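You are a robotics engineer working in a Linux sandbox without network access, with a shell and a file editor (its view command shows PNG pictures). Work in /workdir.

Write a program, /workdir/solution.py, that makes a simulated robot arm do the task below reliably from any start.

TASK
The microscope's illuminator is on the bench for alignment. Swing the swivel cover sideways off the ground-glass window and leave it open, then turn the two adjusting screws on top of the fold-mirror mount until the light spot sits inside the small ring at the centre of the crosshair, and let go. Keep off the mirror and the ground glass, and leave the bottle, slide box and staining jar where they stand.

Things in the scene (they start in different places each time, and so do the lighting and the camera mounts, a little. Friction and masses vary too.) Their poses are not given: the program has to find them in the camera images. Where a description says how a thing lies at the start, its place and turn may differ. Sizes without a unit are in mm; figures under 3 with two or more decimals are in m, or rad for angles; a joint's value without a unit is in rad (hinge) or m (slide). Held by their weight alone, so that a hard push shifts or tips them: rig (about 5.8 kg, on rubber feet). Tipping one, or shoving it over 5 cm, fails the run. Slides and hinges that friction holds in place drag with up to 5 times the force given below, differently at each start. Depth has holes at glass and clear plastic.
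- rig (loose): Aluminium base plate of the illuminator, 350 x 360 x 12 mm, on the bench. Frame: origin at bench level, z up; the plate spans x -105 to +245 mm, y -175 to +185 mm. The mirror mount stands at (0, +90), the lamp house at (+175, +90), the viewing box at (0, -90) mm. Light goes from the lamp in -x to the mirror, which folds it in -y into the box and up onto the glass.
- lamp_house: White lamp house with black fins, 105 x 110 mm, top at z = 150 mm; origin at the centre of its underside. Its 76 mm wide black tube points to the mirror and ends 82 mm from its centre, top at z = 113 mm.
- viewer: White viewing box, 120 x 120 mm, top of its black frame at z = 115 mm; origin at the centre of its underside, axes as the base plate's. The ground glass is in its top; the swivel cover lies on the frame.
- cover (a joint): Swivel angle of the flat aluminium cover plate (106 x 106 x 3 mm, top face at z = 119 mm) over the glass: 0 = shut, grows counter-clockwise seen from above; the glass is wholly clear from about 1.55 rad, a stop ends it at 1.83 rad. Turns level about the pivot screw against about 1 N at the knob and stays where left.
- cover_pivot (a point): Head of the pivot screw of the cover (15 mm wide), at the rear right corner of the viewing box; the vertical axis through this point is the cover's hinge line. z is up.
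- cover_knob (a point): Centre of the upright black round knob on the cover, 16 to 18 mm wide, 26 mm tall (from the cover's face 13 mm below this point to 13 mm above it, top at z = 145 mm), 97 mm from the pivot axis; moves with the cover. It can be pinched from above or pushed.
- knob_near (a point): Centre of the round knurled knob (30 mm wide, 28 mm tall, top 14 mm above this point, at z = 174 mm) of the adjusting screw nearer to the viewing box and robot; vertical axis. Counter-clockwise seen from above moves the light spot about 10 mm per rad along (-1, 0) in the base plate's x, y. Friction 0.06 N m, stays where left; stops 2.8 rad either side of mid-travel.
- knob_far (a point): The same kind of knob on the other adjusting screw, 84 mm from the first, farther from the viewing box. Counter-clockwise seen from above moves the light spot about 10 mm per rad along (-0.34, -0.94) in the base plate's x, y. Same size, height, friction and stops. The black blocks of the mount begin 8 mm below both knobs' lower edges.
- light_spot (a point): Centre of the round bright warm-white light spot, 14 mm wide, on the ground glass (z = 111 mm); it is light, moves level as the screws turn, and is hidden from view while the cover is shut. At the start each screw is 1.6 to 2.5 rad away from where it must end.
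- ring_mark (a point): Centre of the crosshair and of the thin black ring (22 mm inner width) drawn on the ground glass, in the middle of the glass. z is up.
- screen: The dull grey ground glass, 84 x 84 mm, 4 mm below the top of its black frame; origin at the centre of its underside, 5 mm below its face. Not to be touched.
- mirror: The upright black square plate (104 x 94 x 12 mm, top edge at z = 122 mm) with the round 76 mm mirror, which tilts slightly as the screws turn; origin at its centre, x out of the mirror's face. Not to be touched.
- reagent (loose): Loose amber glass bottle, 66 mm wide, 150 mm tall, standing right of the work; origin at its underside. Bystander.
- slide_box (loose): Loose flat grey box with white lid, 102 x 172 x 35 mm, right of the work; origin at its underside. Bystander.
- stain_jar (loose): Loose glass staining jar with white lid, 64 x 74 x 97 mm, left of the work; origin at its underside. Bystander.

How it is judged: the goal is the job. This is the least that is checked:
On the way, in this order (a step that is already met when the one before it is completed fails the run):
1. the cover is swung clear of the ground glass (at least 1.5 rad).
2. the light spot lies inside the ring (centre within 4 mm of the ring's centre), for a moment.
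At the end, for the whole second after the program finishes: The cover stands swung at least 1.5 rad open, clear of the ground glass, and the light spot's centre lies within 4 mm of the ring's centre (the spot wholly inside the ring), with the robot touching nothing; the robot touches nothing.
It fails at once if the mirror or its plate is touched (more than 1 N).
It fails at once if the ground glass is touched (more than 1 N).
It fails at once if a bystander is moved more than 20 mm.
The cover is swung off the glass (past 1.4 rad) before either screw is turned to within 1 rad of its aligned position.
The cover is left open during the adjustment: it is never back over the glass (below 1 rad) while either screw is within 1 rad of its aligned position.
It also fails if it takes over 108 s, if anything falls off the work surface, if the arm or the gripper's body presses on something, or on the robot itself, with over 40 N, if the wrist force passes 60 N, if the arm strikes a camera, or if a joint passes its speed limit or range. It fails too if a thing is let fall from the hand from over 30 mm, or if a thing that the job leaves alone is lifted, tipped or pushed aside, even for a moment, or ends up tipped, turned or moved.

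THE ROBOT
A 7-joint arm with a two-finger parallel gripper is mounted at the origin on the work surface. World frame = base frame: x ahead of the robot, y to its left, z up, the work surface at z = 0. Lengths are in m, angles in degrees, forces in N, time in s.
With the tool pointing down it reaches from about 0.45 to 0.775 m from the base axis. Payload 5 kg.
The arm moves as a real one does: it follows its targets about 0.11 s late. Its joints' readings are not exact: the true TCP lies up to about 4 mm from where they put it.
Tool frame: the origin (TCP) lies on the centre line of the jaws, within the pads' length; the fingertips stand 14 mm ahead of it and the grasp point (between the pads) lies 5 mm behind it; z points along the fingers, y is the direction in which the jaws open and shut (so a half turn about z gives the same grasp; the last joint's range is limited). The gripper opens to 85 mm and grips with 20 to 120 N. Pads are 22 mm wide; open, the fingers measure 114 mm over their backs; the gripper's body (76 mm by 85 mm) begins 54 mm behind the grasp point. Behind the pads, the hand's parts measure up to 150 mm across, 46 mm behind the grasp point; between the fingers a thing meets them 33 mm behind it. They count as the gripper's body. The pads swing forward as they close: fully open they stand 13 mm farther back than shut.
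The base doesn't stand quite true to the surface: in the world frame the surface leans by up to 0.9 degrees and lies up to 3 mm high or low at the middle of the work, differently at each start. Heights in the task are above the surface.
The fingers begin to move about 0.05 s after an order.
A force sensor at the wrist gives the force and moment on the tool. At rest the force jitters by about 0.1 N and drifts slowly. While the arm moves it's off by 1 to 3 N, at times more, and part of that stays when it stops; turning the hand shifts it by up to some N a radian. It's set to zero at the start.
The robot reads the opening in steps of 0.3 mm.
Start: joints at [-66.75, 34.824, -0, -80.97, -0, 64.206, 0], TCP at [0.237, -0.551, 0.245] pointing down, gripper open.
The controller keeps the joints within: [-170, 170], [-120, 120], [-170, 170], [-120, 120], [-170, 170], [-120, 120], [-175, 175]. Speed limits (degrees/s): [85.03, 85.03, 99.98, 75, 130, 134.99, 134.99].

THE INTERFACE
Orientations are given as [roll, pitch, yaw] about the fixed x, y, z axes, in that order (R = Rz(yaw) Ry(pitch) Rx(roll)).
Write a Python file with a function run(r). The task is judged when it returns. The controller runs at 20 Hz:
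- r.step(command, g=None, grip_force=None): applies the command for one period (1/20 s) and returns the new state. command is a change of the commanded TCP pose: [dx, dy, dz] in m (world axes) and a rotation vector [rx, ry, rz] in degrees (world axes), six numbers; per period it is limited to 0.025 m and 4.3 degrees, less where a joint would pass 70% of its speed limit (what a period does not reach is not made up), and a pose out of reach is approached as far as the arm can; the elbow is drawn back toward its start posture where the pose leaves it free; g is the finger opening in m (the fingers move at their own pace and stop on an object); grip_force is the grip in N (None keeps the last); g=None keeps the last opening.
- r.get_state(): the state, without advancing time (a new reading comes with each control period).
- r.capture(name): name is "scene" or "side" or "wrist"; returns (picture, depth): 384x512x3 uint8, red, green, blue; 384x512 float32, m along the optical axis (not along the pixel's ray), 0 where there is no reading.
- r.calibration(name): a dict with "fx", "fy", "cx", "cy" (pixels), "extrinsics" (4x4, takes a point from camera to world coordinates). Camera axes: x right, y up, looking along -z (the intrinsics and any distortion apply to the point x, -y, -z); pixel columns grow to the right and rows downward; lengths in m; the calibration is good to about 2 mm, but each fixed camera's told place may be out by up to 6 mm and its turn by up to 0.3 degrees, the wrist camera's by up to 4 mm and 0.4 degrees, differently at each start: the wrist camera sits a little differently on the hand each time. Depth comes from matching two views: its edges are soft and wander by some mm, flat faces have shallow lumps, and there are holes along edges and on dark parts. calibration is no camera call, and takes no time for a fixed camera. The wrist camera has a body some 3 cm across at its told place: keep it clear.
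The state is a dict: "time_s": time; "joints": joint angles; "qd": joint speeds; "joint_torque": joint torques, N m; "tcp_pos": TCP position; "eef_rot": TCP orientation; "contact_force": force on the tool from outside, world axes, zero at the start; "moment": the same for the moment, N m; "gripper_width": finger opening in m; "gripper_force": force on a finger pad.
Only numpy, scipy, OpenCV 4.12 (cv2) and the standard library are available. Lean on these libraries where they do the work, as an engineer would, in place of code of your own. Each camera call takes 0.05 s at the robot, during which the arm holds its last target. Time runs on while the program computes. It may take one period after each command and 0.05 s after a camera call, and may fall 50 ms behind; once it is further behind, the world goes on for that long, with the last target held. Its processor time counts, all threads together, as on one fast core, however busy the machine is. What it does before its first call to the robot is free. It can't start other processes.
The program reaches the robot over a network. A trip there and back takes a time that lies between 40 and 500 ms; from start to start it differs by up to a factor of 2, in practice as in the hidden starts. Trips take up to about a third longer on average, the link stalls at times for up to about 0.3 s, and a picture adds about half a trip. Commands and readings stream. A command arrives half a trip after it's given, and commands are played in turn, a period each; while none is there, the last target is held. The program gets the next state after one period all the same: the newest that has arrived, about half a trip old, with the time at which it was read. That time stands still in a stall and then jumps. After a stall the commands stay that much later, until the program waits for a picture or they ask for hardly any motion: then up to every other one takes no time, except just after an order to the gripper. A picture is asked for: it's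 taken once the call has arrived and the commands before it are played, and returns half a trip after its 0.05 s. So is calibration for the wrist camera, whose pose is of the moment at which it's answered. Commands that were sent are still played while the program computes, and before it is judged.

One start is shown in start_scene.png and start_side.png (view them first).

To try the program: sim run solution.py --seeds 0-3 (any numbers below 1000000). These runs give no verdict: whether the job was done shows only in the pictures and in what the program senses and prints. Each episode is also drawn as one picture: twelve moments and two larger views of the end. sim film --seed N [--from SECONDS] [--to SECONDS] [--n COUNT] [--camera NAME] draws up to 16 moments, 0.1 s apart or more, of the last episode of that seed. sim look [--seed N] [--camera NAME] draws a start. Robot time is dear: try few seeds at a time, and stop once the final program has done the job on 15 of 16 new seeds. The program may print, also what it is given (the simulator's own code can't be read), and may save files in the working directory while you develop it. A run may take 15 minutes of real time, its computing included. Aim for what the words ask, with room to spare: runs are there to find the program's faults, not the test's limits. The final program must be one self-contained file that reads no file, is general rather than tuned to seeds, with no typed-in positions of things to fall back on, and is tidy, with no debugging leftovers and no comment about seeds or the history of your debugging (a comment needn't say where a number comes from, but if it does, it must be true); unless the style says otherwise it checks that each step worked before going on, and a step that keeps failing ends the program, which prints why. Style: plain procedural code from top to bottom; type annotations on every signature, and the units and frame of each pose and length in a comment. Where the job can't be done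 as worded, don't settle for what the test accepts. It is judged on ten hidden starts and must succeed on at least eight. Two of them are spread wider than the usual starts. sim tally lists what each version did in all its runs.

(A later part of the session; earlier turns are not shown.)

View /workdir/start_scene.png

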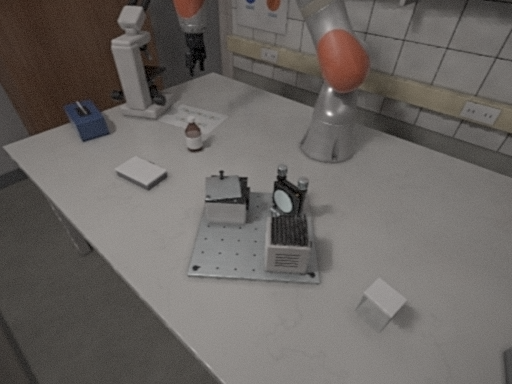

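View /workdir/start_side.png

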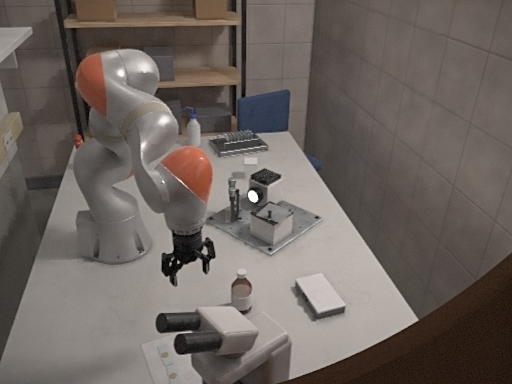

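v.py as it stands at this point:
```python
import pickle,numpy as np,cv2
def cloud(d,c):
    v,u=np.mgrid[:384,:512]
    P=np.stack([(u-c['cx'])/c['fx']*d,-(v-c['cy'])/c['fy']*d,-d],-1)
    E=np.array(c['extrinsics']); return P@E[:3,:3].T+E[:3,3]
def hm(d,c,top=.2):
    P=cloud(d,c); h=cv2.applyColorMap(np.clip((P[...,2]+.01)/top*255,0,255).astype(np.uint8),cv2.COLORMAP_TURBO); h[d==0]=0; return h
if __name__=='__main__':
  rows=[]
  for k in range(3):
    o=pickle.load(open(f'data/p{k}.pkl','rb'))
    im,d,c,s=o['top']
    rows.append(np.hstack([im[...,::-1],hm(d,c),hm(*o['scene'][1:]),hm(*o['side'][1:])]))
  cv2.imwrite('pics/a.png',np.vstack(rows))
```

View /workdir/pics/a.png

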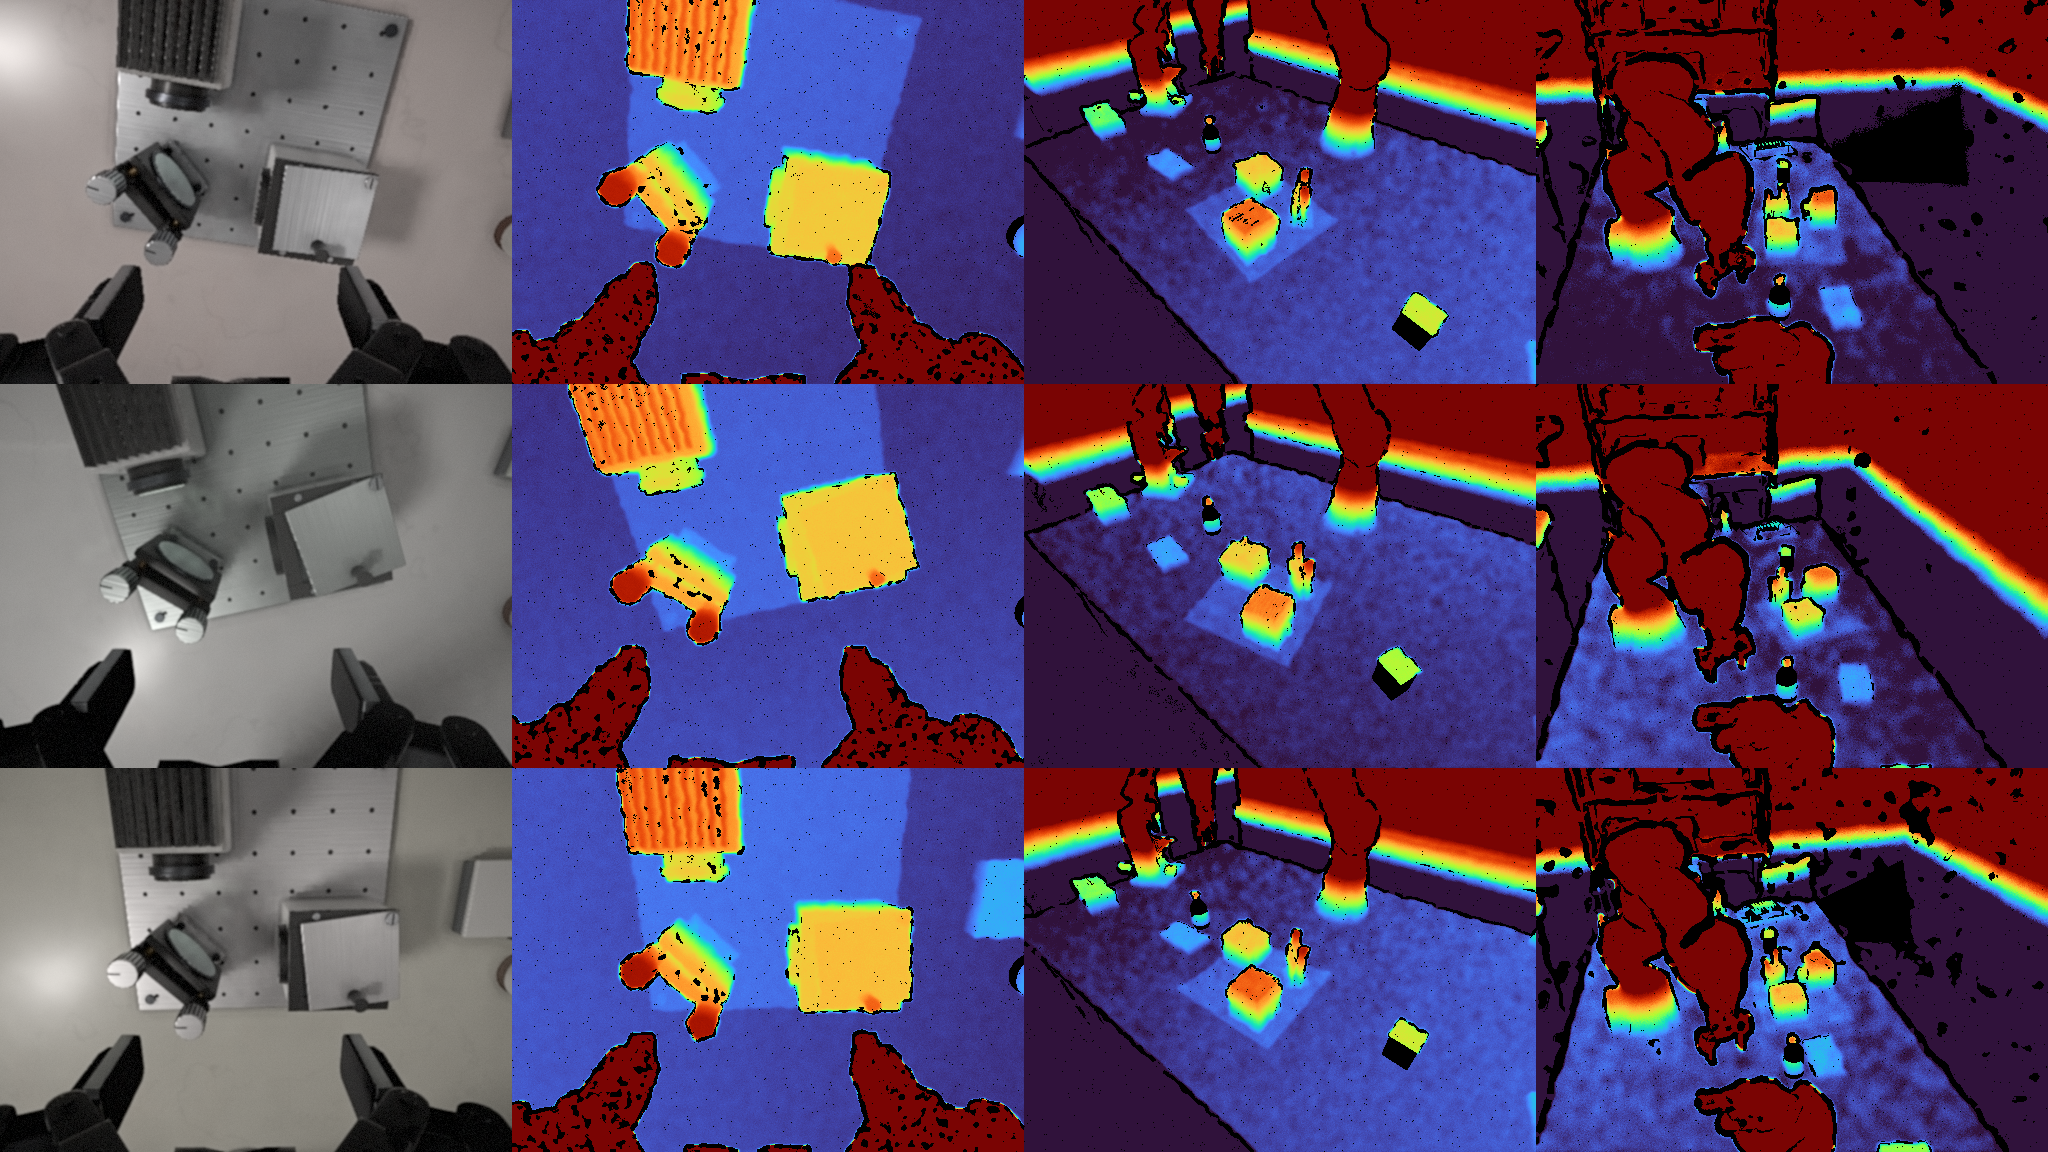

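```bash
cd /workdir; cat > v2.py <<'E'
from v import *
from scipy import ndimage as ni
rows=[]
for k in range(3):
    o=pickle.load(open(f'data/p{k}.pkl','rb'))
    im,d,c,s=o['top']
    P=cloud(d,c)
    m=(d>0)&(abs(P[...,2])<.009)
    A=np.c_[P[m][:,:2]-[.55,0],np.ones(m.sum())]; z=P[m][:,2]; w=np.ones(len(z),bool)
    for i in range(5):
        co=np.linalg.lstsq(A[w],z[w],rcond=None)[0]; w=abs(A@co-z)<.002
    print('plane',co,w.mean(),np.std((A@co-z)[w]))
    h=P[...,2]-((P[...,:2]-[.55,0])@co[:2]+co[2])
    for lo,hi in((.165,.185),(.135,.16),(.11,.125)):
        lab,n=ni.label((h>lo)&(h<hi)&(d>0))
        for i in range(1,n+1):
            q=P[lab==i]
            if len(q)>40: print(lo,len(q),q.mean(0).round(4),np.median(h[lab==i]).round(4),cv2.minAreaRect((q[:,:2]*1000).astype('f4')))
    rows.append(cv2.resize(im[100:280,60:440,::-1] if k!=1 else im[80:260,60:440,::-1],None,fx=3.5,fy=3.5,interpolation=cv2.INTER_CUBIC))
cv2.imwrite('pics/a.png',np.vstack(rows))
E
python3 v2.py
```

View /workdir/pics/a.png

```text
plane [4.31177115e-03 6.23464518e-03 7.68578189e-05] 0.933440806239864 0.0008842540757713182
0.165 687 [0.5326 0.1383 0.1735] 0.1735 ((530.2754516601562, 141.4924774169922), (27.473735809326172, 30.57265281677246), 42.013999938964844)
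0.165 615 [0.4663 0.0904 0.1729] 0.1734 ((463.0694885253906, 92.68052673339844), (27.539640426635742, 31.995990753173828), 64.64558410644531)
0.135 2823 [0.672  0.0982 0.1444] 0.1438 ((673.1392211914062, 100.6240463256836), (44.1585807800293, 65.6279296875), 79.7037124633789)
0.135 635 [0.6693 0.0712 0.1444] 0.1443 ((668.7294921875, 73.07942199707031), (9.971680641174316, 67.47869873046875), 80.54426574707031)
0.135 695 [0.6686 0.06   0.1448] 0.1447 ((667.6773071289062, 61.59497833251953), (9.578641891479492, 69.28275299072266), 80.65973663330078)
0.135 650 [0.6688 0.0487 0.1443] 0.1443 ((667.6537475585938, 50.446937561035156), (9.485398292541504, 71.18057250976562), 79.59734344482422)
0.135 568 [0.6666 0.0378 0.1446] 0.1446 ((667.0311279296875, 39.129032135009766), (8.61485481262207, 71.33644104003906), 81.46050262451172)
0.135 621 [0.6679 0.0268 0.1441] 0.1442 ((665.9114990234375, 27.435314178466797), (9.307465553283691, 73.0495834350586), 81.44161987304688)
0.135 274 [0.537  0.132  0.1478] 0.147 ((535.6381225585938, 139.13388061523438), (32.44569778442383, 22.3499698638916), 45.000797271728516)
0.135 216 [0.472  0.0874 0.1462] 0.1449 ((468.84332275390625, 89.69764709472656), (30.070802688598633, 17.99721336364746), 63.705230712890625)
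0.135 172 [ 0.4442 -0.0835  0.1421] 0.1444 ((442.08251953125, -85.18387603759766), (16.22113037109375, 18.38263702392578), 85.46021270751953)
0.11 356 [0.6515 0.0373 0.1194] 0.1192 ((650.3062744140625, 37.814964294433594), (52.30012512207031, 114.01998138427734), 38.19765853881836)
0.11 220 [0.6136 0.0799 0.1125] 0.1117 ((613.8453979492188, 80.23853302001953), (29.842967987060547, 10.697564125061035), 84.85784149169922)
0.11 1576 [0.5123 0.103  0.1189] 0.1196 ((509.23577880859375, 102.24504089355469), (104.52752685546875, 27.07658576965332), 36.82250213623047)
0.11 9263 [ 0.4887 -0.0784  0.1174] 0.1188 ((482.2998046875, -76.9375), (131.9082489013672, 120.79436492919922), 80.78533172607422)
plane [-1.26321909e-02 -9.26399939e-05  1.06085599e-03] 0.9419826100206661 0.0008804787294586373
0.165 739 [0.5196 0.1267 0.1745] 0.1739 ((517.2693481445312, 130.49774169921875), (28.506284713745117, 33.412635803222656), 50.7811279296875)
0.165 562 [0.4751 0.057  0.175 ] 0.1739 ((471.3667297363281, 58.55867004394531), (24.882102966308594, 32.76780700683594), 63.515220642089844)
0.135 5693 [0.6691 0.1279 0.1431] 0.144 ((672.3790283203125, 128.43209838867188), (74.52592468261719, 78.71710205078125), 11.880243301391602)
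0.135 606 [0.6744 0.0821 0.1434] 0.1448 ((674.3021240234375, 84.04498291015625), (58.99751281738281, 10.465753555297852), 11.09709358215332)
0.135 563 [0.675  0.0712 0.143 ] 0.1442 ((675.2164306640625, 73.07942199707031), (57.490238189697266, 10.347129821777344), 11.91887092590332)
0.135 195 [0.524  0.1208 0.1492] 0.1478 ((518.3914184570312, 123.32708740234375), (30.656068801879883, 20.098281860351562), 24.55476951599121)
0.135 164 [ 0.5182 -0.1243  0.1443] 0.1442 ((516.8732299804688, -126.16014862060547), (18.12773895263672, 14.072559356689453), 32.81521224975586)
0.135 187 [0.4814 0.0546 0.1488] 0.147 ((474.8589782714844, 52.963966369628906), (31.61934471130371, 18.264812469482422), 48.4240608215332)
0.11 482 [0.6528 0.0861 0.1183] 0.119 ((645.7738647460938, 97.19964599609375), (53.969181060791016, 126.01148223876953), 41.13634490966797)
0.11 201 [0.6155 0.1031 0.1122] 0.1119 ((615.4457397460938, 103.53889465332031), (9.595565795898438, 31.741458892822266), 4.958406448364258)
0.11 11578 [ 0.5574 -0.0962  0.1192] 0.119 ((553.6146240234375, -97.91376495361328), (122.40725708007812, 138.02735900878906), 15.00586986541748)
0.11 1433 [0.5134 0.0836 0.1204] 0.1203 ((510.9004211425781, 83.30975341796875), (104.99237823486328, 25.00745391845703), 58.527278900146484)
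0.11 92 [0.4983 0.0848 0.1189] 0.1172 ((497.5955505371094, 83.99231719970703), (22.725923538208008, 2.0374503135681152), 59.74406814575195)
0.11 44 [0.4871 0.0684 0.1216] 0.1207 ((486.8160095214844, 68.16386413574219), (12.870112419128418, 2.7665929794311523), 70.8929443359375)
plane [-0.00022066  0.01256649  0.00427289] 0.9513260702101903 0.0008609464488443875
0.165 710 [0.5197 0.1173 0.1788] 0.174 ((516.945556640625, 120.0328598022461), (27.022274017333984, 32.6251335144043), 34.185176849365234)
0.165 528 [0.4623 0.0581 0.1779] 0.1739 ((458.1001281738281, 59.95629119873047), (26.025644302368164, 30.330322265625), 81.15289306640625)
0.135 2400 [0.6674 0.1081 0.1489] 0.1438 ((666.6063842773438, 110.40686798095703), (69.58631134033203, 31.233537673950195), 0.42796796560287476)
0.135 732 [0.6651 0.0874 0.1489] 0.1442 ((666.8983154296875, 89.21320343017578), (11.649589538574219, 68.24579620361328), 89.18055725097656)
0.135 715 [0.6675 0.0768 0.1487] 0.1445 ((666.8484497070312, 78.49954223632812), (67.90717315673828, 11.009990692138672), 1.8688684701919556)
0.135 672 [0.6685 0.0654 0.1488] 0.1443 ((667.0625610351562, 67.1283187866211), (68.4708023071289, 10.845483779907227), 0.2872219979763031)
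0.135 610 [0.6685 0.0544 0.1486] 0.1444 ((667.5835571289062, 55.814388275146484), (67.6655044555664, 9.463900566101074), 0.2983856499195099)
0.135 585 [0.6675 0.0436 0.1487] 0.1449 ((667.1099243164062, 44.60650634765625), (9.429545402526855, 66.5916748046875), 88.2502670288086)
0.135 577 [0.6672 0.0323 0.1483] 0.1442 ((667.4473876953125, 33.00337600708008), (67.41472625732422, 8.74040412902832), 0.5384289026260376)
0.135 194 [0.5248 0.1117 0.1526] 0.147 ((520.2910766601562, 115.50928497314453), (29.37747573852539, 20.08867645263672), 38.75871276855469)
0.135 183 [ 0.4707 -0.1237  0.1455] 0.1442 ((468.86572265625, -125.95297241210938), (19.903743743896484, 15.409116744995117), 23.464630126953125)
0.135 225 [0.4685 0.055  0.1521] 0.1467 ((460.3818664550781, 54.73375701904297), (30.6766414642334, 22.534305572509766), 49.352725982666016)
0.11 171 [0.6651 0.0226 0.1232] 0.1188 ((666.5986938476562, 23.068679809570312), (13.873048782348633, 76.3170394897461), 80.62493133544922)
0.11 180 [0.6288 0.0688 0.1228] 0.1178 ((628.3168334960938, 69.91825103759766), (4.226027011871338, 68.21066284179688), 2.274481773376465)
0.11 215 [0.6107 0.0736 0.117 ] 0.1118 ((610.47607421875, 73.64839172363281), (9.24502944946289, 30.537343978881836), 0.011507445946335793)
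0.11 10431 [ 0.5142 -0.1054  0.1213] 0.119 ((507.92108154296875, -106.39720916748047), (121.91715240478516, 142.45693969726562), 0.773645281791687)
0.11 1552 [0.5056 0.0782 0.124 ] 0.12 ((502.252197265625, 76.5182113647461), (104.30747985839844, 26.148948669433594), 45.329837799072266)
```

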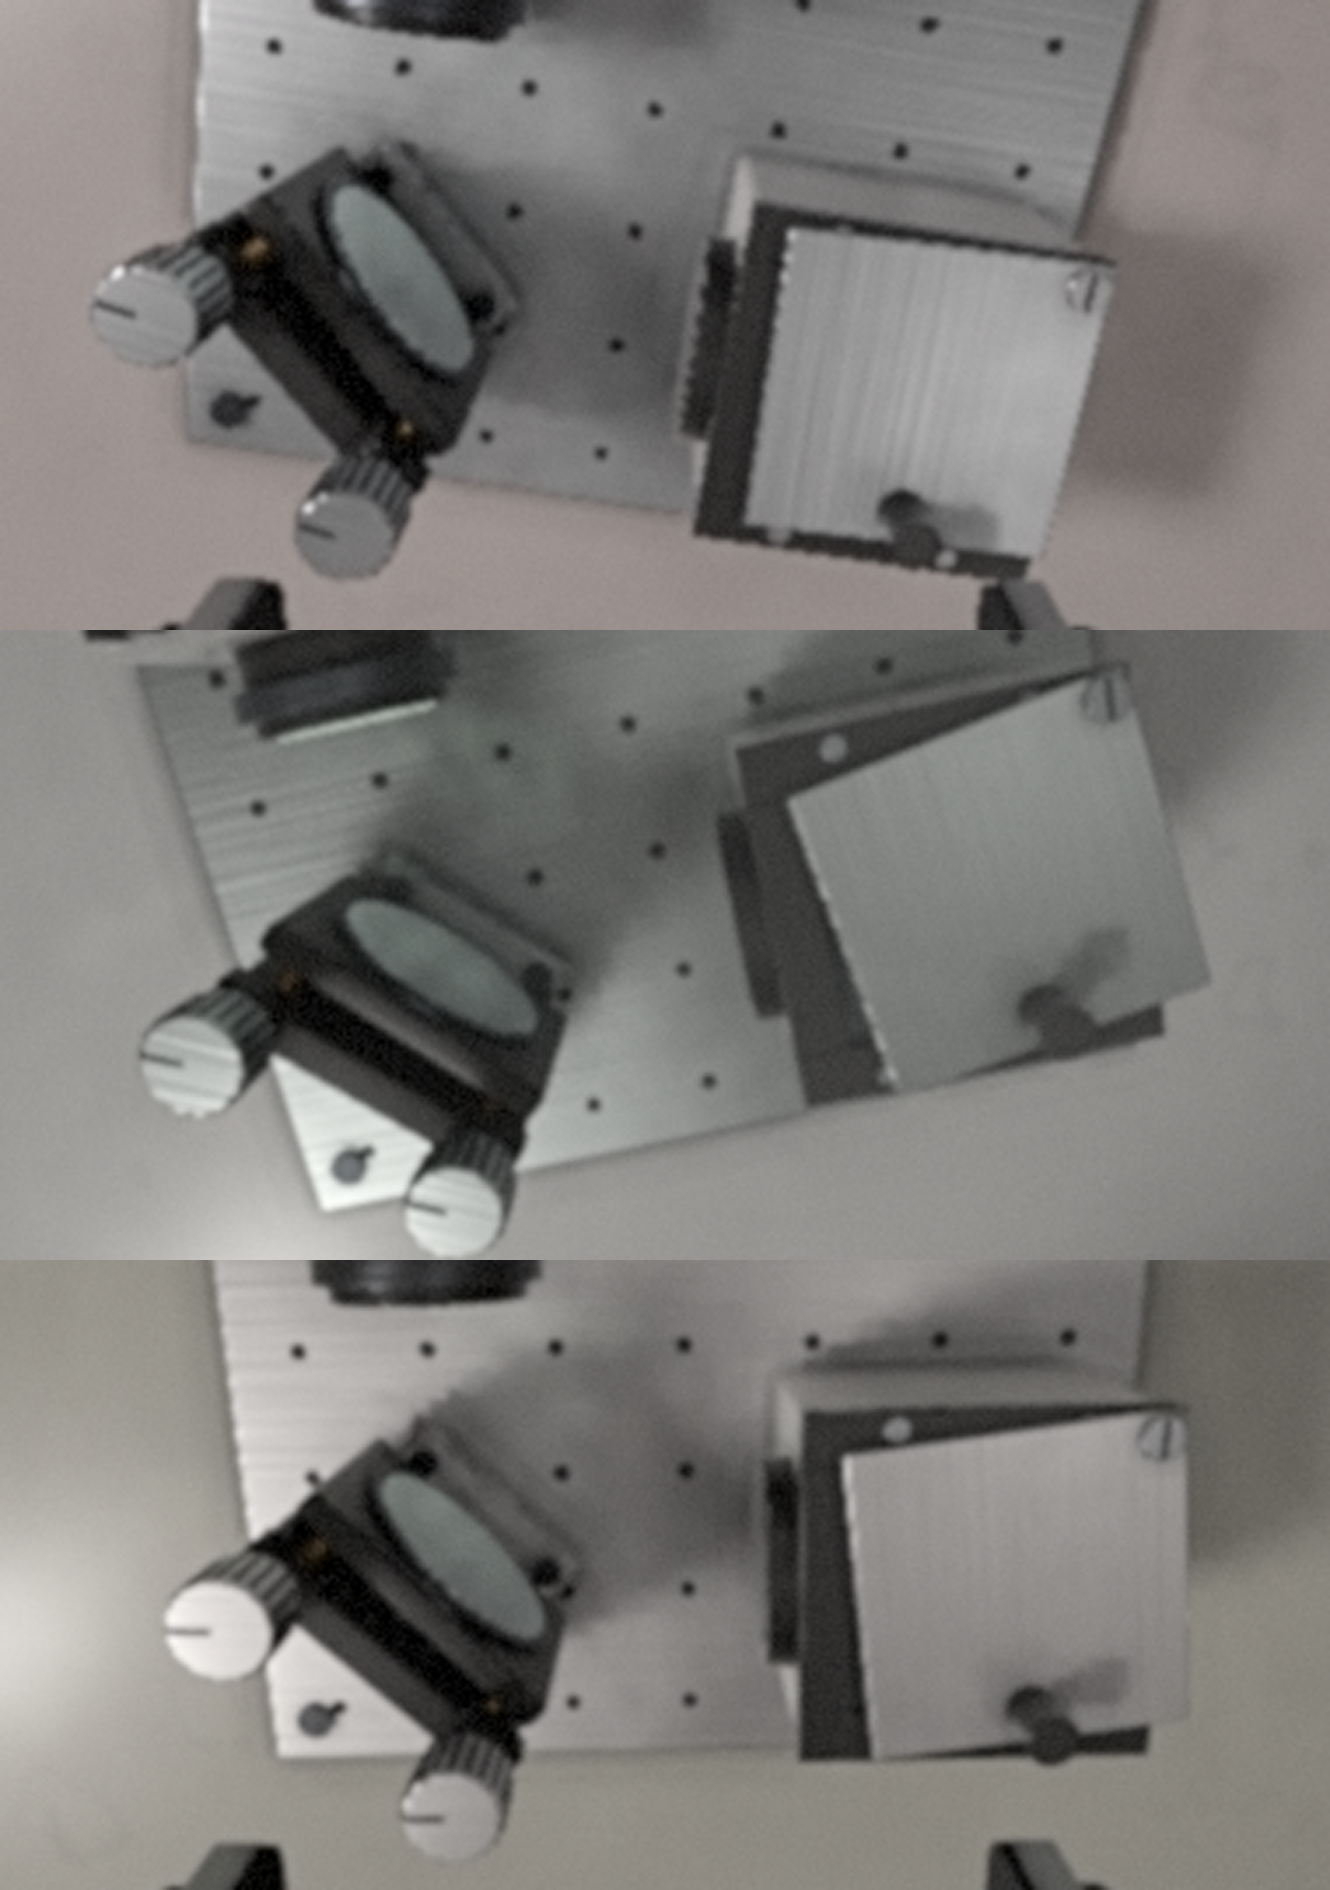

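```bash
cd /workdir; cat > v3.py <<'E'
from v import *
from scipy import optimize as op
rows=[]
def rect(q,cx,cy,hx,hy,a=0):
    c,s=np.cos(a),np.sin(a); x=(q[:,0]-cx)*c+(q[:,1]-cy)*s; y=-(q[:,0]-cx)*s+(q[:,1]-cy)*c
    return np.maximum(abs(x)-hx,abs(y)-hy)
for k,g in enumerate([(.495,.012,-9.5),(.535,-.008,14),(.508,-.012,0)]):
    o=pickle.load(open(f'data/p{k}.pkl','rb'))
    im,d,c,s=o['top']
    P=cloud(d,c)
    m=(d>0)&(abs(P[...,2])<.009)
    A=np.c_[P[m][:,:2]-[.55,0],np.ones(m.sum())]; z=P[m][:,2]; w=np.ones(len(z),bool)
    for i in range(5):
        co=np.linalg.lstsq(A[w],z[w],rcond=None)[0]; w=abs(A@co-z)<.002
    h=P[...,2]-((P[...,:2]-[.55,0])@co[:2]+co[2])
    a=np.radians(g[2]); R=np.array([[np.cos(a),-np.sin(a)],[np.sin(a),np.cos(a)]])
    E=c['extrinsics']
    def ortho(zz):
        gx,gy=np.meshgrid(np.arange(-.12,.10,.0005),np.arange(.19,-.19,-.0005))
        xy=np.stack([gx,gy],-1)@R.T+g[:2]
        W=np.dstack([xy,zz+(xy-[.55,0])@co[:2]+co[2]])
        C=(W-E[:3,3])@E[:3,:3]
        u=c['cx']+c['fx']*C[...,0]/-C[...,2]; v=c['cy']-c['fy']*C[...,1]/-C[...,2]
        O=cv2.remap(im[...,::-1].copy(),u.astype('f4'),v.astype('f4'),cv2.INTER_CUBIC)
        for x in range(0,440,40): O[::4,x]=(0,0,255) if x==240 else (0,160,0)
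        for y in range(20,760,40): O[y,::4]=(0,0,255) if y==380 else (0,160,0)
        return O
    O=ortho(.117); O[:380]=ortho(.174)[:380]
    rows.append(O)
cv2.imwrite('pics/a.png',cv2.resize(np.hstack(rows),None,fx=1.5,fy=1.5))
E
python3 v3.py
```

View /workdir/pics/a.png

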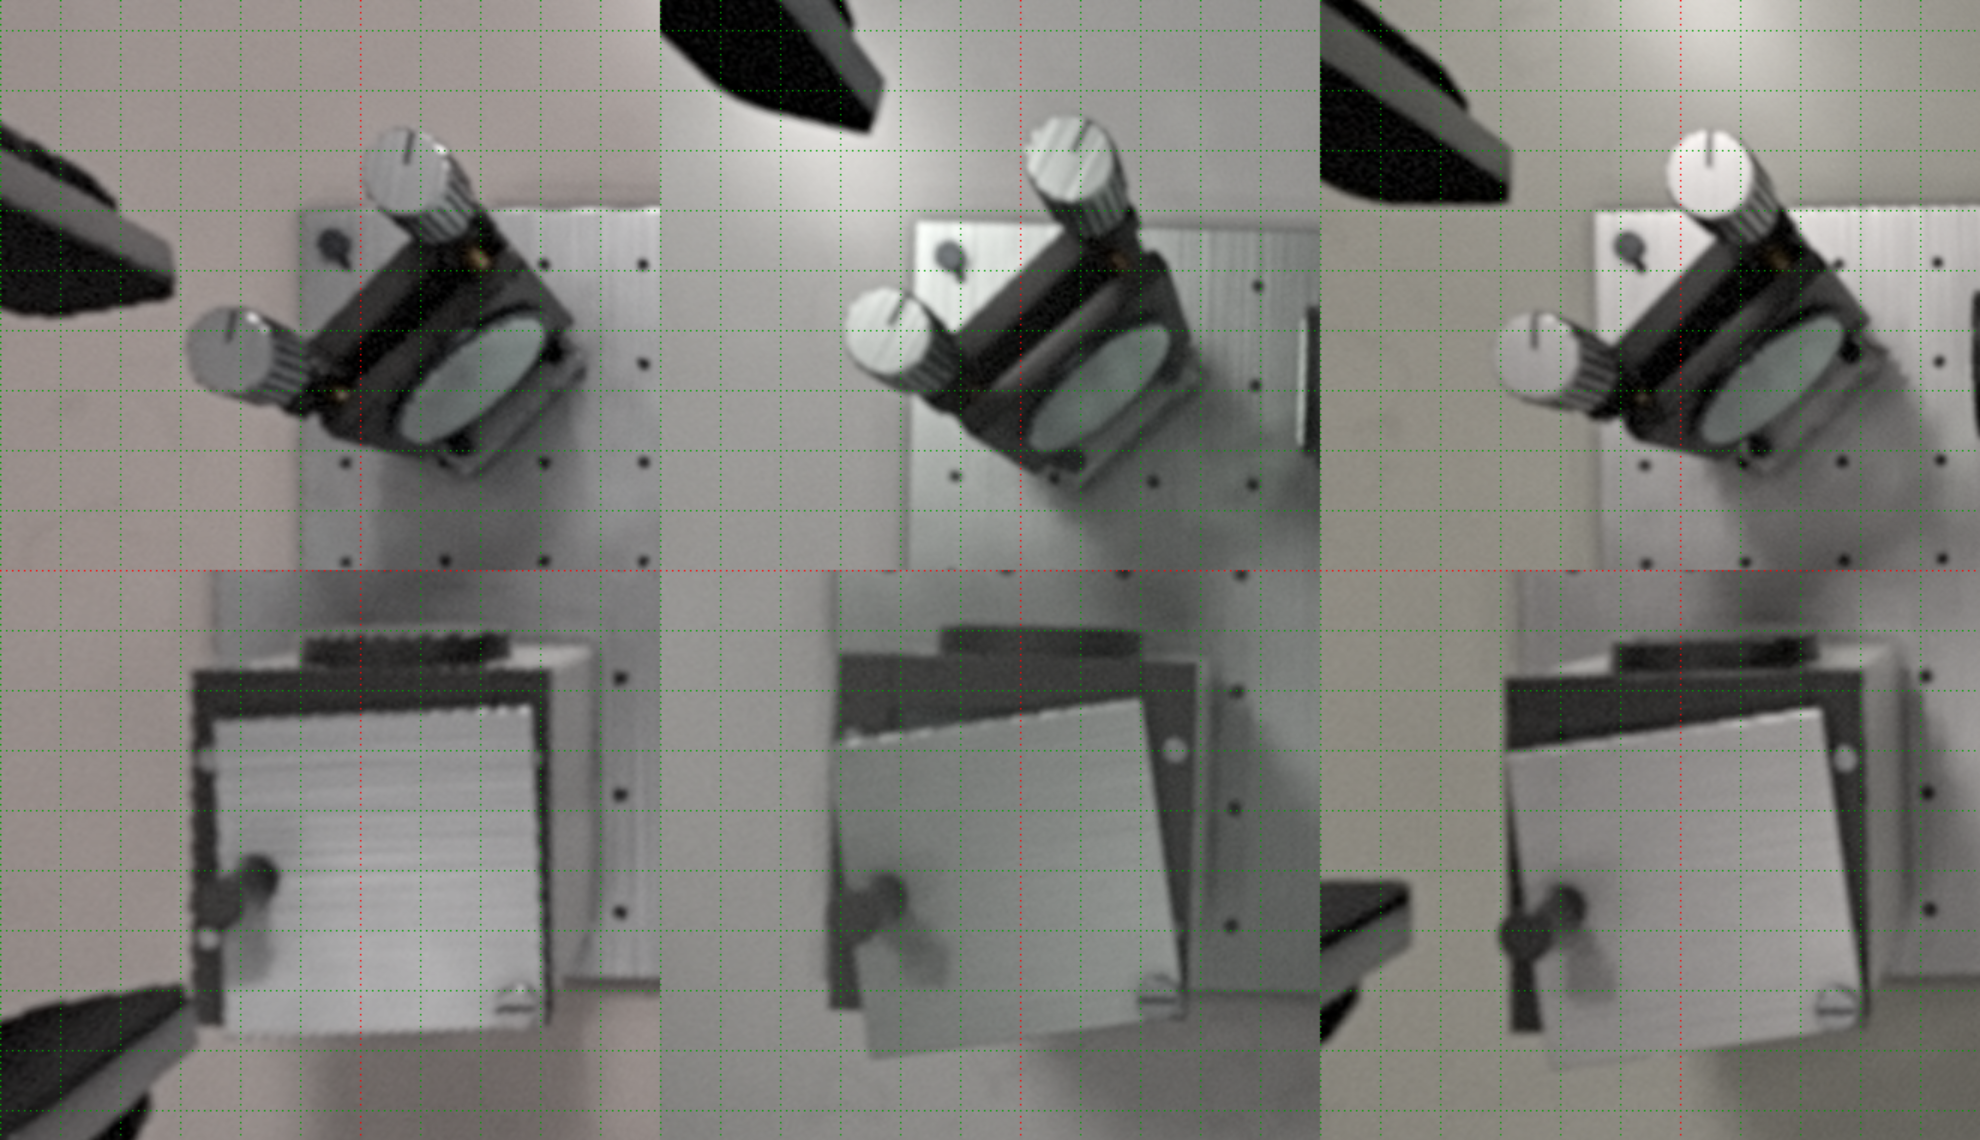

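```bash
cd /workdir; cat > solution.py <<'E'
"""Open the illuminator's swivel cover and centre the light spot with the two mirror screws.

Lengths are in m, angles in rad, forces in N and times in s unless a comment says otherwise.
A pose is a 4x4 matrix; "a in b" takes a point from frame a to frame b. The frames are:
  world   the robot's base frame
  rig     the illuminator's base plate: origin at bench level, z up
  tool    origin at the TCP, z along the fingers, y the direction in which the jaws move
  camera  x right, y up, looking along -z
"""
from typing import Any

import cv2
import numpy as np
from scipy import ndimage, optimize
from scipy.spatial.transform import Rotation

Array = np.ndarray
View = dict[str, Any]  # "rgb", "depth" (m), "lens" (pixels), "camera" (camera in world, m)

# The illuminator, in the rig frame (m). Boxes are (centre x, centre y, half x, half y, top z).
PLATE_BOX = (0.070, 0.005, 0.175, 0.180, 0.012)
VIEWER_BOX = (0.0, -0.090, 0.060, 0.060, 0.118)
LAMP_BOX = (0.175, 0.090, 0.0525, 0.055, 0.145)
SCREW_NAMES = ("near", "far")
SCREW_XY = np.array([[-0.047, 0.077], [0.013, 0.137]])
SCREW_RADIUS = 0.015
SCREW_TOP = 0.174
PIVOT_XY = np.array([0.049, -0.139])
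COVER_ARM = 0.097  # from the pivot to the cover's knob
COVER_KNOB_RADIUS = 0.0085
COVER_KNOB_TOP = 0.145
GLASS_CENTRE = np.array([0.0, -0.090, 0.111])
SHUT_BEARING = np.radians(152.5)  # of the shut cover's knob from the pivot, rad from rig x
SPOT_PER_RAD = 0.010 * np.array([[-1.0, -0.34], [0.0, -0.94]])  # rig xy, m/rad; a column per screw

# TCP places in the rig frame (m).
OVERVIEW_PLACE = np.array([0.030, 0.0, 0.360])
GLASS_VIEW_PLACE = np.array([-0.020, -0.135, 0.215])
TRAVEL_Z = 0.215
COVER_PUSH_Z = 0.142
SCREW_GRIP_Z = 0.165

# Jaw openings (m) and grip (N).
COVER_OPENING = 0.036
SCREW_OPENING = 0.048
GRIP_FORCE = 45.0

# Motion.
PERIOD = 0.05  # s
TRAVEL_SPEED = 0.30  # m/s, peak
APPROACH_SPEED = 0.07  # m/s, peak
SPIN_SPEED = 1.3  # rad/s, peak
TURN_SPEED = 0.8  # rad/s, peak, with a knob between the fingers
MAX_TURN = 2.75  # rad in one grip

COVER_GOAL = 1.70  # rad
COVER_CLEAR = 1.58  # rad
SPOT_TOLERANCE = 0.0015  # m


# ---------------------------------------------------------------- geometry

def make_pose(rotation: Rotation, position: Array) -> Array:
    """Pose from a rotation and a position (m), both in the same parent frame."""
    pose = np.eye(4)
    pose[:3, :3] = rotation.as_matrix()
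    pose[:3, 3] = position
    return pose


def transform(pose: Array, points: Array) -> Array:
    """Points (..., 3; m) of the pose's own frame, in its parent frame."""
    return points @ pose[:3, :3].T + pose[:3, 3]


def pose_change(start: Array, end: Array) -> tuple[Array, Array]:
    """Shift (m) and rotation vector (rad) between two poses in world, in world axes."""
    return end[:3, 3] - start[:3, 3], Rotation.from_matrix(end[:3, :3] @ start[:3, :3].T).as_rotvec()


def tool_pose(state: dict) -> Array:
    """Tool in world (m), as the robot reads it."""
    return make_pose(Rotation.from_euler("xyz", state["eef_rot"], degrees=True), state["tcp_pos"])


def hand_pose(rig: Array, place: Array, yaw: float) -> Array:
    """Tool in world, pointing down at the rig (rig in world); place (m), yaw (rad) in the rig frame."""
    return rig @ make_pose(Rotation.from_euler("xz", [np.pi, yaw]), place)


def neutral_yaw(rig: Array, xy: Array) -> float:
    """Hand yaw (rad, rig frame) that has the last joint near mid-range over xy (m, rig frame)."""
    outward = rig[:3, :3].T @ transform(rig, np.append(xy, 0.0))
    return float(np.arctan2(outward[1], outward[0]))


def unit(bearing: float) -> Array:
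    """Level unit vector at a bearing (rad) from the x axis."""
    return np.array([np.cos(bearing), np.sin(bearing)])


# ---------------------------------------------------------------- vision

def point_cloud(view: View, frame: Array) -> Array:
    """The view's depth readings as points (n, 3; m) in a frame (given in world)."""
    lens = view["lens"]
    rows, columns = np.nonzero(view["depth"] > 0)
    rays = np.column_stack([(columns - lens["cx"]) / lens["fx"], (lens["cy"] - rows) / lens["fy"],
                            -np.ones(len(rows))])
    return transform(np.linalg.inv(frame) @ view["camera"], rays * view["depth"][rows, columns, None])


def top_view(view: View, rig: Array, centre: Array, reach: float, cell: float) -> Array:
    """Grey picture of the level square within reach (m) of centre (m, rig frame), cell m a pixel.

    Columns run along rig x and rows along rig y; the middle pixel shows the centre.
    """
    steps = np.arange(-round(reach / cell), round(reach / cell) + 1) * cell
    x, y = np.meshgrid(steps, steps)
    seen = transform(np.linalg.inv(view["camera"]) @ rig, centre + np.dstack([x, y, 0 * x]))
    lens = view["lens"]
    columns = lens["cx"] - lens["fx"] * seen[..., 0] / seen[..., 2]
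    rows = lens["cy"] + lens["fy"] * seen[..., 1] / seen[..., 2]
    grey = cv2.cvtColor(view["rgb"], cv2.COLOR_RGB2GRAY).astype(np.float32)
    return cv2.remap(grey, columns.astype(np.float32), rows.astype(np.float32), cv2.INTER_CUBIC)


def peak_offset(score: Array, cell: float) -> Array:
    """Place (x, y; m) of the highest score from the middle of a map with cell m a pixel."""
    row, column = np.unravel_index(np.argmax(score), score.shape)
    return (np.array([column, row]) - (np.array(score.shape[::-1]) - 1) / 2) * cell


def model_height(x: Array, y: Array) -> Array:
    """Height (m) of the illuminator over the places x, y (m, rig frame)."""
    height = np.zeros_like(x)
    for box_x, box_y, half_x, half_y, top in (PLATE_BOX, VIEWER_BOX, LAMP_BOX):
        height[(abs(x - box_x) < half_x) & (abs(y - box_y) < half_y)] = top
    for screw_x, screw_y in SCREW_XY:
        height[np.hypot(x - screw_x, y - screw_y) < SCREW_RADIUS] = SCREW_TOP
    return height


def model_distance(points: Array) -> Array:
    """Signed distance (m) of points (m, rig frame) from the bench with the illuminator on it."""
    x, y, z = points.T
    solids = [(np.maximum(abs(x - box_x) - half_x, abs(y - box_y) - half_y), z - top)
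              for box_x, box_y, half_x, half_y, top in (PLATE_BOX, VIEWER_BOX, LAMP_BOX)]
    solids += [(np.hypot(x - screw_x, y - screw_y) - SCREW_RADIUS, z - SCREW_TOP)
               for screw_x, screw_y in SCREW_XY]
    return np.min([z] + [np.maximum(beside, above) for beside, above in solids], axis=0)


def search_rig(view: View) -> Array:
    """Rough rig in world (m), by matching the model to a height map of the bench ahead of the robot."""
    cell = 0.008  # m
    corner = np.array([0.0, -0.72])  # of the height map, m, world
    heights = np.zeros((180, 140), np.float32)
    points = point_cloud(view, np.eye(4))
    index = np.round((points[:, :2] - corner) / cell).astype(int)
    keep = (index >= 0).all(1) & (index < heights.shape[::-1]).all(1) & (points[:, 2] < 0.2)
    np.maximum.at(heights, (index[keep, 1], index[keep, 0]), points[keep, 2])
    half = 33  # cells from the template's middle to its edge
    x, y = np.meshgrid(*2 * [np.arange(-half, half + 1) * cell])
    matches = []
    for yaw in np.radians(np.arange(-180, 180, 4)):
        cos, sin = unit(yaw)
        template = model_height(cos * x + sin * y, cos * y - sin * x).astype(np.float32)
        scores = cv2.matchTemplate(heights, template, cv2.TM_CCOEFF_NORMED)
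        _, score, _, at = cv2.minMaxLoc(scores)
        matches.append((score, yaw, at))
    score, yaw, at = max(matches)
    print("search", score)
    if score < 0.45:
        raise RuntimeError(f"the illuminator is not in the scene picture (match {score:.2f})")
    return make_pose(Rotation.from_euler("z", yaw), np.append(corner + (np.array(at) + half) * cell, 0.0))


def refine_rig(view: View, rig: Array) -> Array:
    """Rig in world (m), by fitting the model to a view from above, starting from a rough pose."""
    points = point_cloud(view, rig)
    x, y, z = points.T
    near = (abs(x - PLATE_BOX[0]) < 0.22) & (abs(y - PLATE_BOX[1]) < 0.22) & (z < 0.2)
    points = np.vstack([points[near & (z < 0.03)][::60], points[near & (z >= 0.03)][::10]])

    def misfit(change: Array) -> Array:
        """Distances (m) from the model after a rotation vector (rad) and a shift (m), rig frame."""
        return model_distance(Rotation.from_rotvec(change[:3]).apply(points) + change[3:])

    change = np.zeros(6)
    for scale in (0.008, 0.002):
        change = optimize.least_squares(misfit, change, loss="cauchy", f_scale=scale, max_nfev=20).x
    share = np.mean(abs(misfit(change)) < 0.004)
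    print("share", share, len(points))
    if share < 0.6:
        raise RuntimeError(f"the illuminator does not fit the wrist picture ({share:.0%} of points)")
    return rig @ np.linalg.inv(make_pose(Rotation.from_rotvec(change[:3]), change[3:]))


def find_screw(view: View, rig: Array, screw: int) -> Array:
    """Centre of the top face of a screw's knob (m, rig frame): depth finds it, its outline places it."""
    points = point_cloud(view, rig)
    points = points[(np.linalg.norm(points[:, :2] - SCREW_XY[screw], axis=1) < 0.03)
                    & (abs(points[:, 2] - SCREW_TOP) < 0.009)]
    if len(points) < 300:
        raise RuntimeError(f"the {SCREW_NAMES[screw]} screw is not in the wrist picture")
    top = np.median(points[:, 2])
    centre = np.append(points[abs(points[:, 2] - top) < 0.0015, :2].mean(axis=0), top)
    cell = 0.0002  # m
    picture = np.log(top_view(view, rig, centre, 0.022, cell).clip(0) + 10)
    slope_x = ndimage.gaussian_filter(picture, 2, order=(0, 1))
    slope_y = ndimage.gaussian_filter(picture, 2, order=(1, 0))
    search = np.arange(-20, 21) + len(picture) // 2
    scores = []
    for radius in np.arange(0.0136, 0.0153, cell):
        score = np.zeros((len(search), len(search)))
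        for bearing in np.linspace(0, 2 * np.pi, 90, endpoint=False):
            cos, sin = unit(bearing)
            rim = np.ix_(search + round(radius / cell * sin), search + round(radius / cell * cos))
            score += np.sqrt(abs(cos * slope_x[rim] + sin * slope_y[rim]))
        scores.append(score)
    offset = peak_offset(np.max(scores, axis=0), cell)
    print("screw", screw, centre.round(4), offset, np.argmax(np.max(scores, axis=(1, 2))))
    return centre + np.append(offset, 0.0)


def find_cover_angle(view: View, rig: Array) -> float:
    """The cover's swivel angle (rad), from where the top of its knob stands."""
    points = point_cloud(view, rig)
    arms = points[:, :2] - PIVOT_XY
    angles = (np.arctan2(arms[:, 1], arms[:, 0]) - SHUT_BEARING + np.pi) % (2 * np.pi) - np.pi
    on_knob = ((abs(np.linalg.norm(arms, axis=1) - COVER_ARM) < 0.016) & (angles > -0.3) & (angles < 2.1)
               & (abs(points[:, 2] - COVER_KNOB_TOP) < 0.007))
    if on_knob.sum() < 30:
        raise RuntimeError("the cover's knob is not in the wrist picture")
    on_top = on_knob & (points[:, 2] > np.median(points[on_knob, 2]) - 0.0015)
    print("cover", on_top.sum(), np.median(points[on_top], axis=0), np.median(np.linalg.norm(arms[on_top], axis=1)))
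    return float(np.median(angles[on_top]))


def find_spot_error(view: View, rig: Array) -> Array:
    """The light spot's centre less the ring's centre (x, y; m, rig axes)."""
    cell = 0.0004
    picture = top_view(view, rig, GLASS_CENTRE, 0.044, cell)
    return peak_offset(cv2.GaussianBlur(picture, (0, 0), 0.004 / cell), cell)


# ---------------------------------------------------------------- motion

def ease(duration: float) -> Array:
    """Progress (0 to 1) at each period of a smooth move that would take duration (s) at peak speed."""
    count = max(6, int(np.ceil(1.5 * duration / PERIOD)))
    share = np.arange(1, count + 1) / count
    return share * share * (3 - 2 * share)


def command(r: Any, pose: Array, target: Array) -> dict:
    """Change the commanded tool pose (in world, m) from pose to target in one period."""
    shift, spin = pose_change(pose, target)
    return r.step(np.concatenate([shift, np.degrees(spin)]))


def move(r: Any, pose: Array, target: Array, speed: float = TRAVEL_SPEED) -> Array:
    """Move straight from the commanded pose to target (tool in world, m) at speed (m/s); returns target."""
    shift, spin = pose_change(pose, target)
    progress = ease(max(np.linalg.norm(shift) / speed, np.linalg.norm(spin) / SPIN_SPEED))
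    for share in np.diff(progress, prepend=0.0):
        r.step(np.concatenate([shift, np.degrees(spin)]) * share)
    return target


def settle(r: Any, pose: Array) -> dict:
    """Wait until the free hand has come to the commanded pose (tool in world, m); returns the state."""
    for _ in range(50):
        state = r.step(np.zeros(6))
        shift, spin = pose_change(tool_pose(state), pose)
        if np.linalg.norm(shift) < 0.0004 and np.linalg.norm(spin) < 0.003:
            return state
    raise RuntimeError(f"the hand stopped {1000 * np.linalg.norm(shift):.1f} mm from its target {spin}")


def look(r: Any, pose: Array, mount: Array, lens: dict) -> View:
    """Wrist view from the commanded pose (tool in world, m); mount is the camera in tool (m)."""
    settle(r, pose)
    rgb, depth = r.capture("wrist")
    return {"rgb": rgb, "depth": depth, "lens": lens, "camera": tool_pose(r.get_state()) @ mount}


def open_jaws(r: Any, opening: float) -> None:
    """Set the jaws to an opening (m) and wait until they are there."""
    for _ in range(60):
        if abs(r.step(np.zeros(6), opening)["gripper_width"] - opening) < 0.004:
            return
    raise RuntimeError("the jaws did not reach their opening")


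def grip_screw(r: Any) -> None:
    """Close the jaws and wait until they hold a screw's knob."""
    for _ in range(60):
        state = r.step(np.zeros(6), 0.0, GRIP_FORCE)
        if state["gripper_force"] > 0.6 * GRIP_FORCE and abs(state["gripper_width"] - 2 * SCREW_RADIUS) < 0.005:
            return
    raise RuntimeError("the jaws did not close on the screw's knob")


# ---------------------------------------------------------------- the job

def calibrate_mount(r: Any, pose: Array, rig: Array, mount: Array, lens: dict) -> tuple[Array, Array]:
    """Correct the camera's place on the hand by seeing one screw from two hand yaws.

    Takes and returns the commanded pose (tool in world, m) and the mount (camera in tool, m).
    """
    places, axes = [], []
    for side in (1.0, -1.0):
        yaw = neutral_yaw(rig, SCREW_XY[0]) + 1.1 * side
        pose = move(r, pose, hand_pose(rig, np.append(SCREW_XY[0], TRAVEL_Z), yaw))
        places.append(find_screw(look(r, pose, mount, lens), rig, 0)[:2])
        axes.append((rig[:3, :3].T @ pose[:3, :3])[:2, :2])
    offset = np.linalg.solve(axes[0] - axes[1], places[1] - places[0])  # m, tool x and y
    print("mount", offset)
    if np.linalg.norm(offset) > 0.009:
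        raise RuntimeError("the two views of the near screw disagree")
    return pose, make_pose(Rotation.identity(), np.append(offset, 0.0)) @ mount


def cover_hand_pose(rig: Array, angle: float, lead: float, height: float) -> Array:
    """Tool in world astride the cover's knob at a cover angle (rad).

    The jaws' middle is lead (m) ahead of the knob along its arc, the TCP at height (m, rig frame).
    """
    bearing = SHUT_BEARING + angle
    xy = PIVOT_XY + COVER_ARM * unit(bearing) + lead * unit(bearing + np.pi / 2)
    return hand_pose(rig, np.append(xy, height), bearing - np.pi)


def swing_cover(r: Any, pose: Array, rig: Array, angle: float) -> Array:
    """Push the cover from angle (rad) to its goal with the trailing finger, the jaws astride its knob.

    Takes and returns the commanded pose (tool in world, m).
    """
    lead = COVER_OPENING / 2 - COVER_KNOB_RADIUS  # m, when the trailing pad meets the knob
    r.step(np.zeros(6), COVER_OPENING)
    pose = move(r, pose, cover_hand_pose(rig, angle, 0.0, TRAVEL_Z))
    open_jaws(r, COVER_OPENING)
    pose = move(r, pose, cover_hand_pose(rig, angle, 0.0, COVER_PUSH_Z), APPROACH_SPEED)
    pose = move(r, pose, cover_hand_pose(rig, angle, lead, COVER_PUSH_Z), APPROACH_SPEED)
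    for share in ease(abs(COVER_GOAL - angle) / TURN_SPEED):
        target = cover_hand_pose(rig, angle + share * (COVER_GOAL - angle), lead, COVER_PUSH_Z)
        command(r, pose, target)
        pose = target
    pose = move(r, pose, cover_hand_pose(rig, COVER_GOAL, 0.0, COVER_PUSH_Z), APPROACH_SPEED)
    r.step(np.zeros(6), SCREW_OPENING)
    return move(r, pose, cover_hand_pose(rig, COVER_GOAL, 0.0, TRAVEL_Z))


def turn_screw(r: Any, pose: Array, rig: Array, mount: Array, lens: dict, screw: int, turn: float) -> Array:
    """Grip a screw, turn it counter-clockwise by turn (rad) and let go.

    Takes and returns the commanded pose (tool in world, m); mount is the camera in tool (m).
    """
    yaw = neutral_yaw(rig, SCREW_XY[screw]) - turn / 2
    pose = move(r, pose, hand_pose(rig, np.append(SCREW_XY[screw], TRAVEL_Z), yaw))
    top = find_screw(look(r, pose, mount, lens), rig, screw)
    place = top + [0.0, 0.0, SCREW_GRIP_Z - SCREW_TOP]  # m, rig frame
    pose = move(r, pose, hand_pose(rig, place, yaw), APPROACH_SPEED)
    settle(r, pose)
    grip_screw(r)
    for share in ease(abs(turn) / TURN_SPEED):
        target = hand_pose(rig, place, yaw + share * turn)
        command(r, pose, target)
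        pose = target
    for _ in range(6):
        r.step(np.zeros(6))
    open_jaws(r, SCREW_OPENING)
    return move(r, pose, hand_pose(rig, np.append(place[:2], TRAVEL_Z), yaw + turn))


def align_illuminator(r: Any) -> None:
    """Do the job; raises RuntimeError with the reason if a step keeps failing."""
    pose = tool_pose(r.get_state())  # commanded tool in world, m
    lens = r.calibration("wrist")
    mount = np.linalg.inv(pose) @ lens["extrinsics"]  # wrist camera in tool, m

    rgb, depth = r.capture("scene")
    scene = r.calibration("scene")
    rig = search_rig({"rgb": rgb, "depth": depth, "lens": scene, "camera": np.asarray(scene["extrinsics"])})
    overview_pose = pose = move(r, pose, hand_pose(rig, OVERVIEW_PLACE, 0.0))
    overview = look(r, pose, mount, lens)
    rig = refine_rig(overview, rig)

    r.step(np.zeros(6), SCREW_OPENING)
    pose, mount = calibrate_mount(r, pose, rig, mount, lens)
    overview["camera"] = overview_pose @ mount
    rig = refine_rig(overview, rig)
    print("rig", rig[:3, 3], Rotation.from_matrix(rig[:3, :3]).as_euler("xyz", degrees=True))

    angle = find_cover_angle(overview, rig)
    print("angle", angle)
    pose = swing_cover(r, pose, rig, angle)
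    for _ in range(2):
        pose = move(r, pose, hand_pose(rig, GLASS_VIEW_PLACE, 0.0))
        view = look(r, pose, mount, lens)
        print("angle", find_cover_angle(view, rig))
        error = find_spot_error(view, rig)
        turns = np.linalg.solve(SPOT_PER_RAD, -error).clip(-MAX_TURN, MAX_TURN)
        print("error", error, turns, r.get_state()["time_s"])
        if _ == 0:
            for screw in (0, 1):
                pose = turn_screw(r, pose, rig, mount, lens, screw, turns[screw])


def run(r: Any) -> None:
    """Entry point: do the job, or print why it was given up."""
    try:
        align_illuminator(r)
    except RuntimeError as reason:
        print(f"Stopped: {reason}")
E
cat > wrap.txt <<'E'


_run = run
class _Log:
    def __init__(s, r): s.r=r; s.steps=[]; s.caps=[]
    def step(s,c,g=None,grip_force=None):
        st=s.r.step(c,g,grip_force); s.steps.append((np.array(c),g,st)); return st
    def get_state(s): return s.r.get_state()
    def calibration(s,n): return s.r.calibration(n)
    def capture(s,n): return s.r.capture(n)
_calls=[]
def _spy(name):
    f=globals()[name]
    def g(*a):
        rec=[name,[dict(x) if isinstance(x,dict) else x for x in a],None]; _calls.append(rec)
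        rec[2]=f(*a); return rec[2]
    globals()[name]=g
for _n in ("search_rig","refine_rig","find_screw","find_cover_angle","find_spot_error"): _spy(_n)
def run(r):
    import pickle,os
    _calls.clear(); L=_Log(r)
    try: _run(L)
    finally:
        k=len([f for f in os.listdir('/workdir/data') if f[0]=='r'])
        pickle.dump((L.steps,_calls),open(f'/workdir/data/r{k}.pkl','wb')); print('log',k)
E
cat > t1.py <<'E'
import pickle,time,numpy as np
from solution import *
def ds(T): return T[:3,3].round(4),Rotation.from_matrix(T[:3,:3]).as_euler('xyz',degrees=True).round(2)
for k in range(3):
    o=pickle.load(open(f'data/p{k}.pkl','rb'))
    V=lambda x:dict(rgb=x[0],depth=x[1],lens=x[2],camera=x[2]['extrinsics'])
    t=time.process_time(); rig=search_rig(V(o['scene'])); print(ds(rig),time.process_time()-t)
    t=time.process_time(); r2=refine_rig(V(o['top']),rig); print(ds(r2),time.process_time()-t)
    r3=refine_rig(V(o['top']),rig@make_pose(Rotation.from_euler('z',.1),[.015,-.015,.004])); print(ds(r3))
    t=time.process_time()
    for s in (0,1): print(find_screw(V(o['top']),r2,s))
    print(time.process_time()-t)
    print(find_cover_angle(V(o['top']),r2))
E
OMP_NUM_THREADS=1 python3 t1.py
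```

```text
search 0.8271766304969788
(array([0.504, 0.016, 0.   ]), array([ 0.,  0., -8.])) 0.07489580100000004
share 0.6856534468991217 3757
(array([0.4959, 0.0096, 0.0005]), array([ 0.24, -0.03, -9.38])) 0.03277647699999997
share 0.6933835395373857 3718
(array([4.96e-01, 9.50e-03, 4.00e-04]), array([ 0.24, -0.04, -9.39]))
screw 0 [-0.0432  0.0753  0.173 ] [-0.0018  0.0012] 7
[-0.045014    0.07646402  0.17297103]
screw 1 [0.0144 0.1342 0.1733] [0.0006 0.0014] 3
[0.01497707 0.13559466 0.17331532]
0.07831349100000007
cover 104 [-0.03599862 -0.0994724   0.14433295] 0.09357229923879853
0.047071208163593115
search 0.8353411555290222
(array([0.544, 0.   , 0.   ]), array([ 0.,  0., 12.])) 0.06285153600000004
share 0.6895576131687243 3888
(array([ 0.5317, -0.0076,  0.0019]), array([-0.06,  0.83, 12.4 ])) 0.03464530600000004
share 0.6867030965391621 3843
(array([ 0.5314, -0.0078,  0.0019]), array([-0.08,  0.91, 12.42]))
screw 0 [-0.0447  0.0753  0.1735] [-0.0006  0.0022] 4
[-0.04531488  0.0774524   0.17348   ]
screw 1 [0.0144 0.1343 0.1737] [-0.0012  0.0018] 3
[0.01317112 0.13614532 0.17373403]
0.07700648799999998
cover 95 [-0.0398549  -0.11046568  0.14404152] 0.09339599036851116
0.17270482516844954
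search 0.8395299911499023
(array([ 0.512, -0.016,  0.   ]), array([0., 0., 0.])) 0.06249448600000007
share 0.6772119341563786 3888
(array([ 0.5057, -0.0157,  0.0048]), array([0.56, 0.18, 1.3 ])) 0.03121358799999996
share 0.6773096048154933 3821
(array([ 0.5058, -0.0157,  0.0048]), array([0.55, 0.2 , 1.25]))
screw 0 [-0.0433  0.0768  0.1732] [-0.0008  0.0014] 2
[-0.04409625  0.07819279  0.17322121]
screw 1 [0.0159 0.1349 0.1736] [-0.0012  0.0022] 4
[0.01468589 0.1371043  0.17362495]
0.07570349899999984
cover 104 [-0.03795358 -0.10551377  0.14394097] 0.09333013585082443
0.11199899360772347
```

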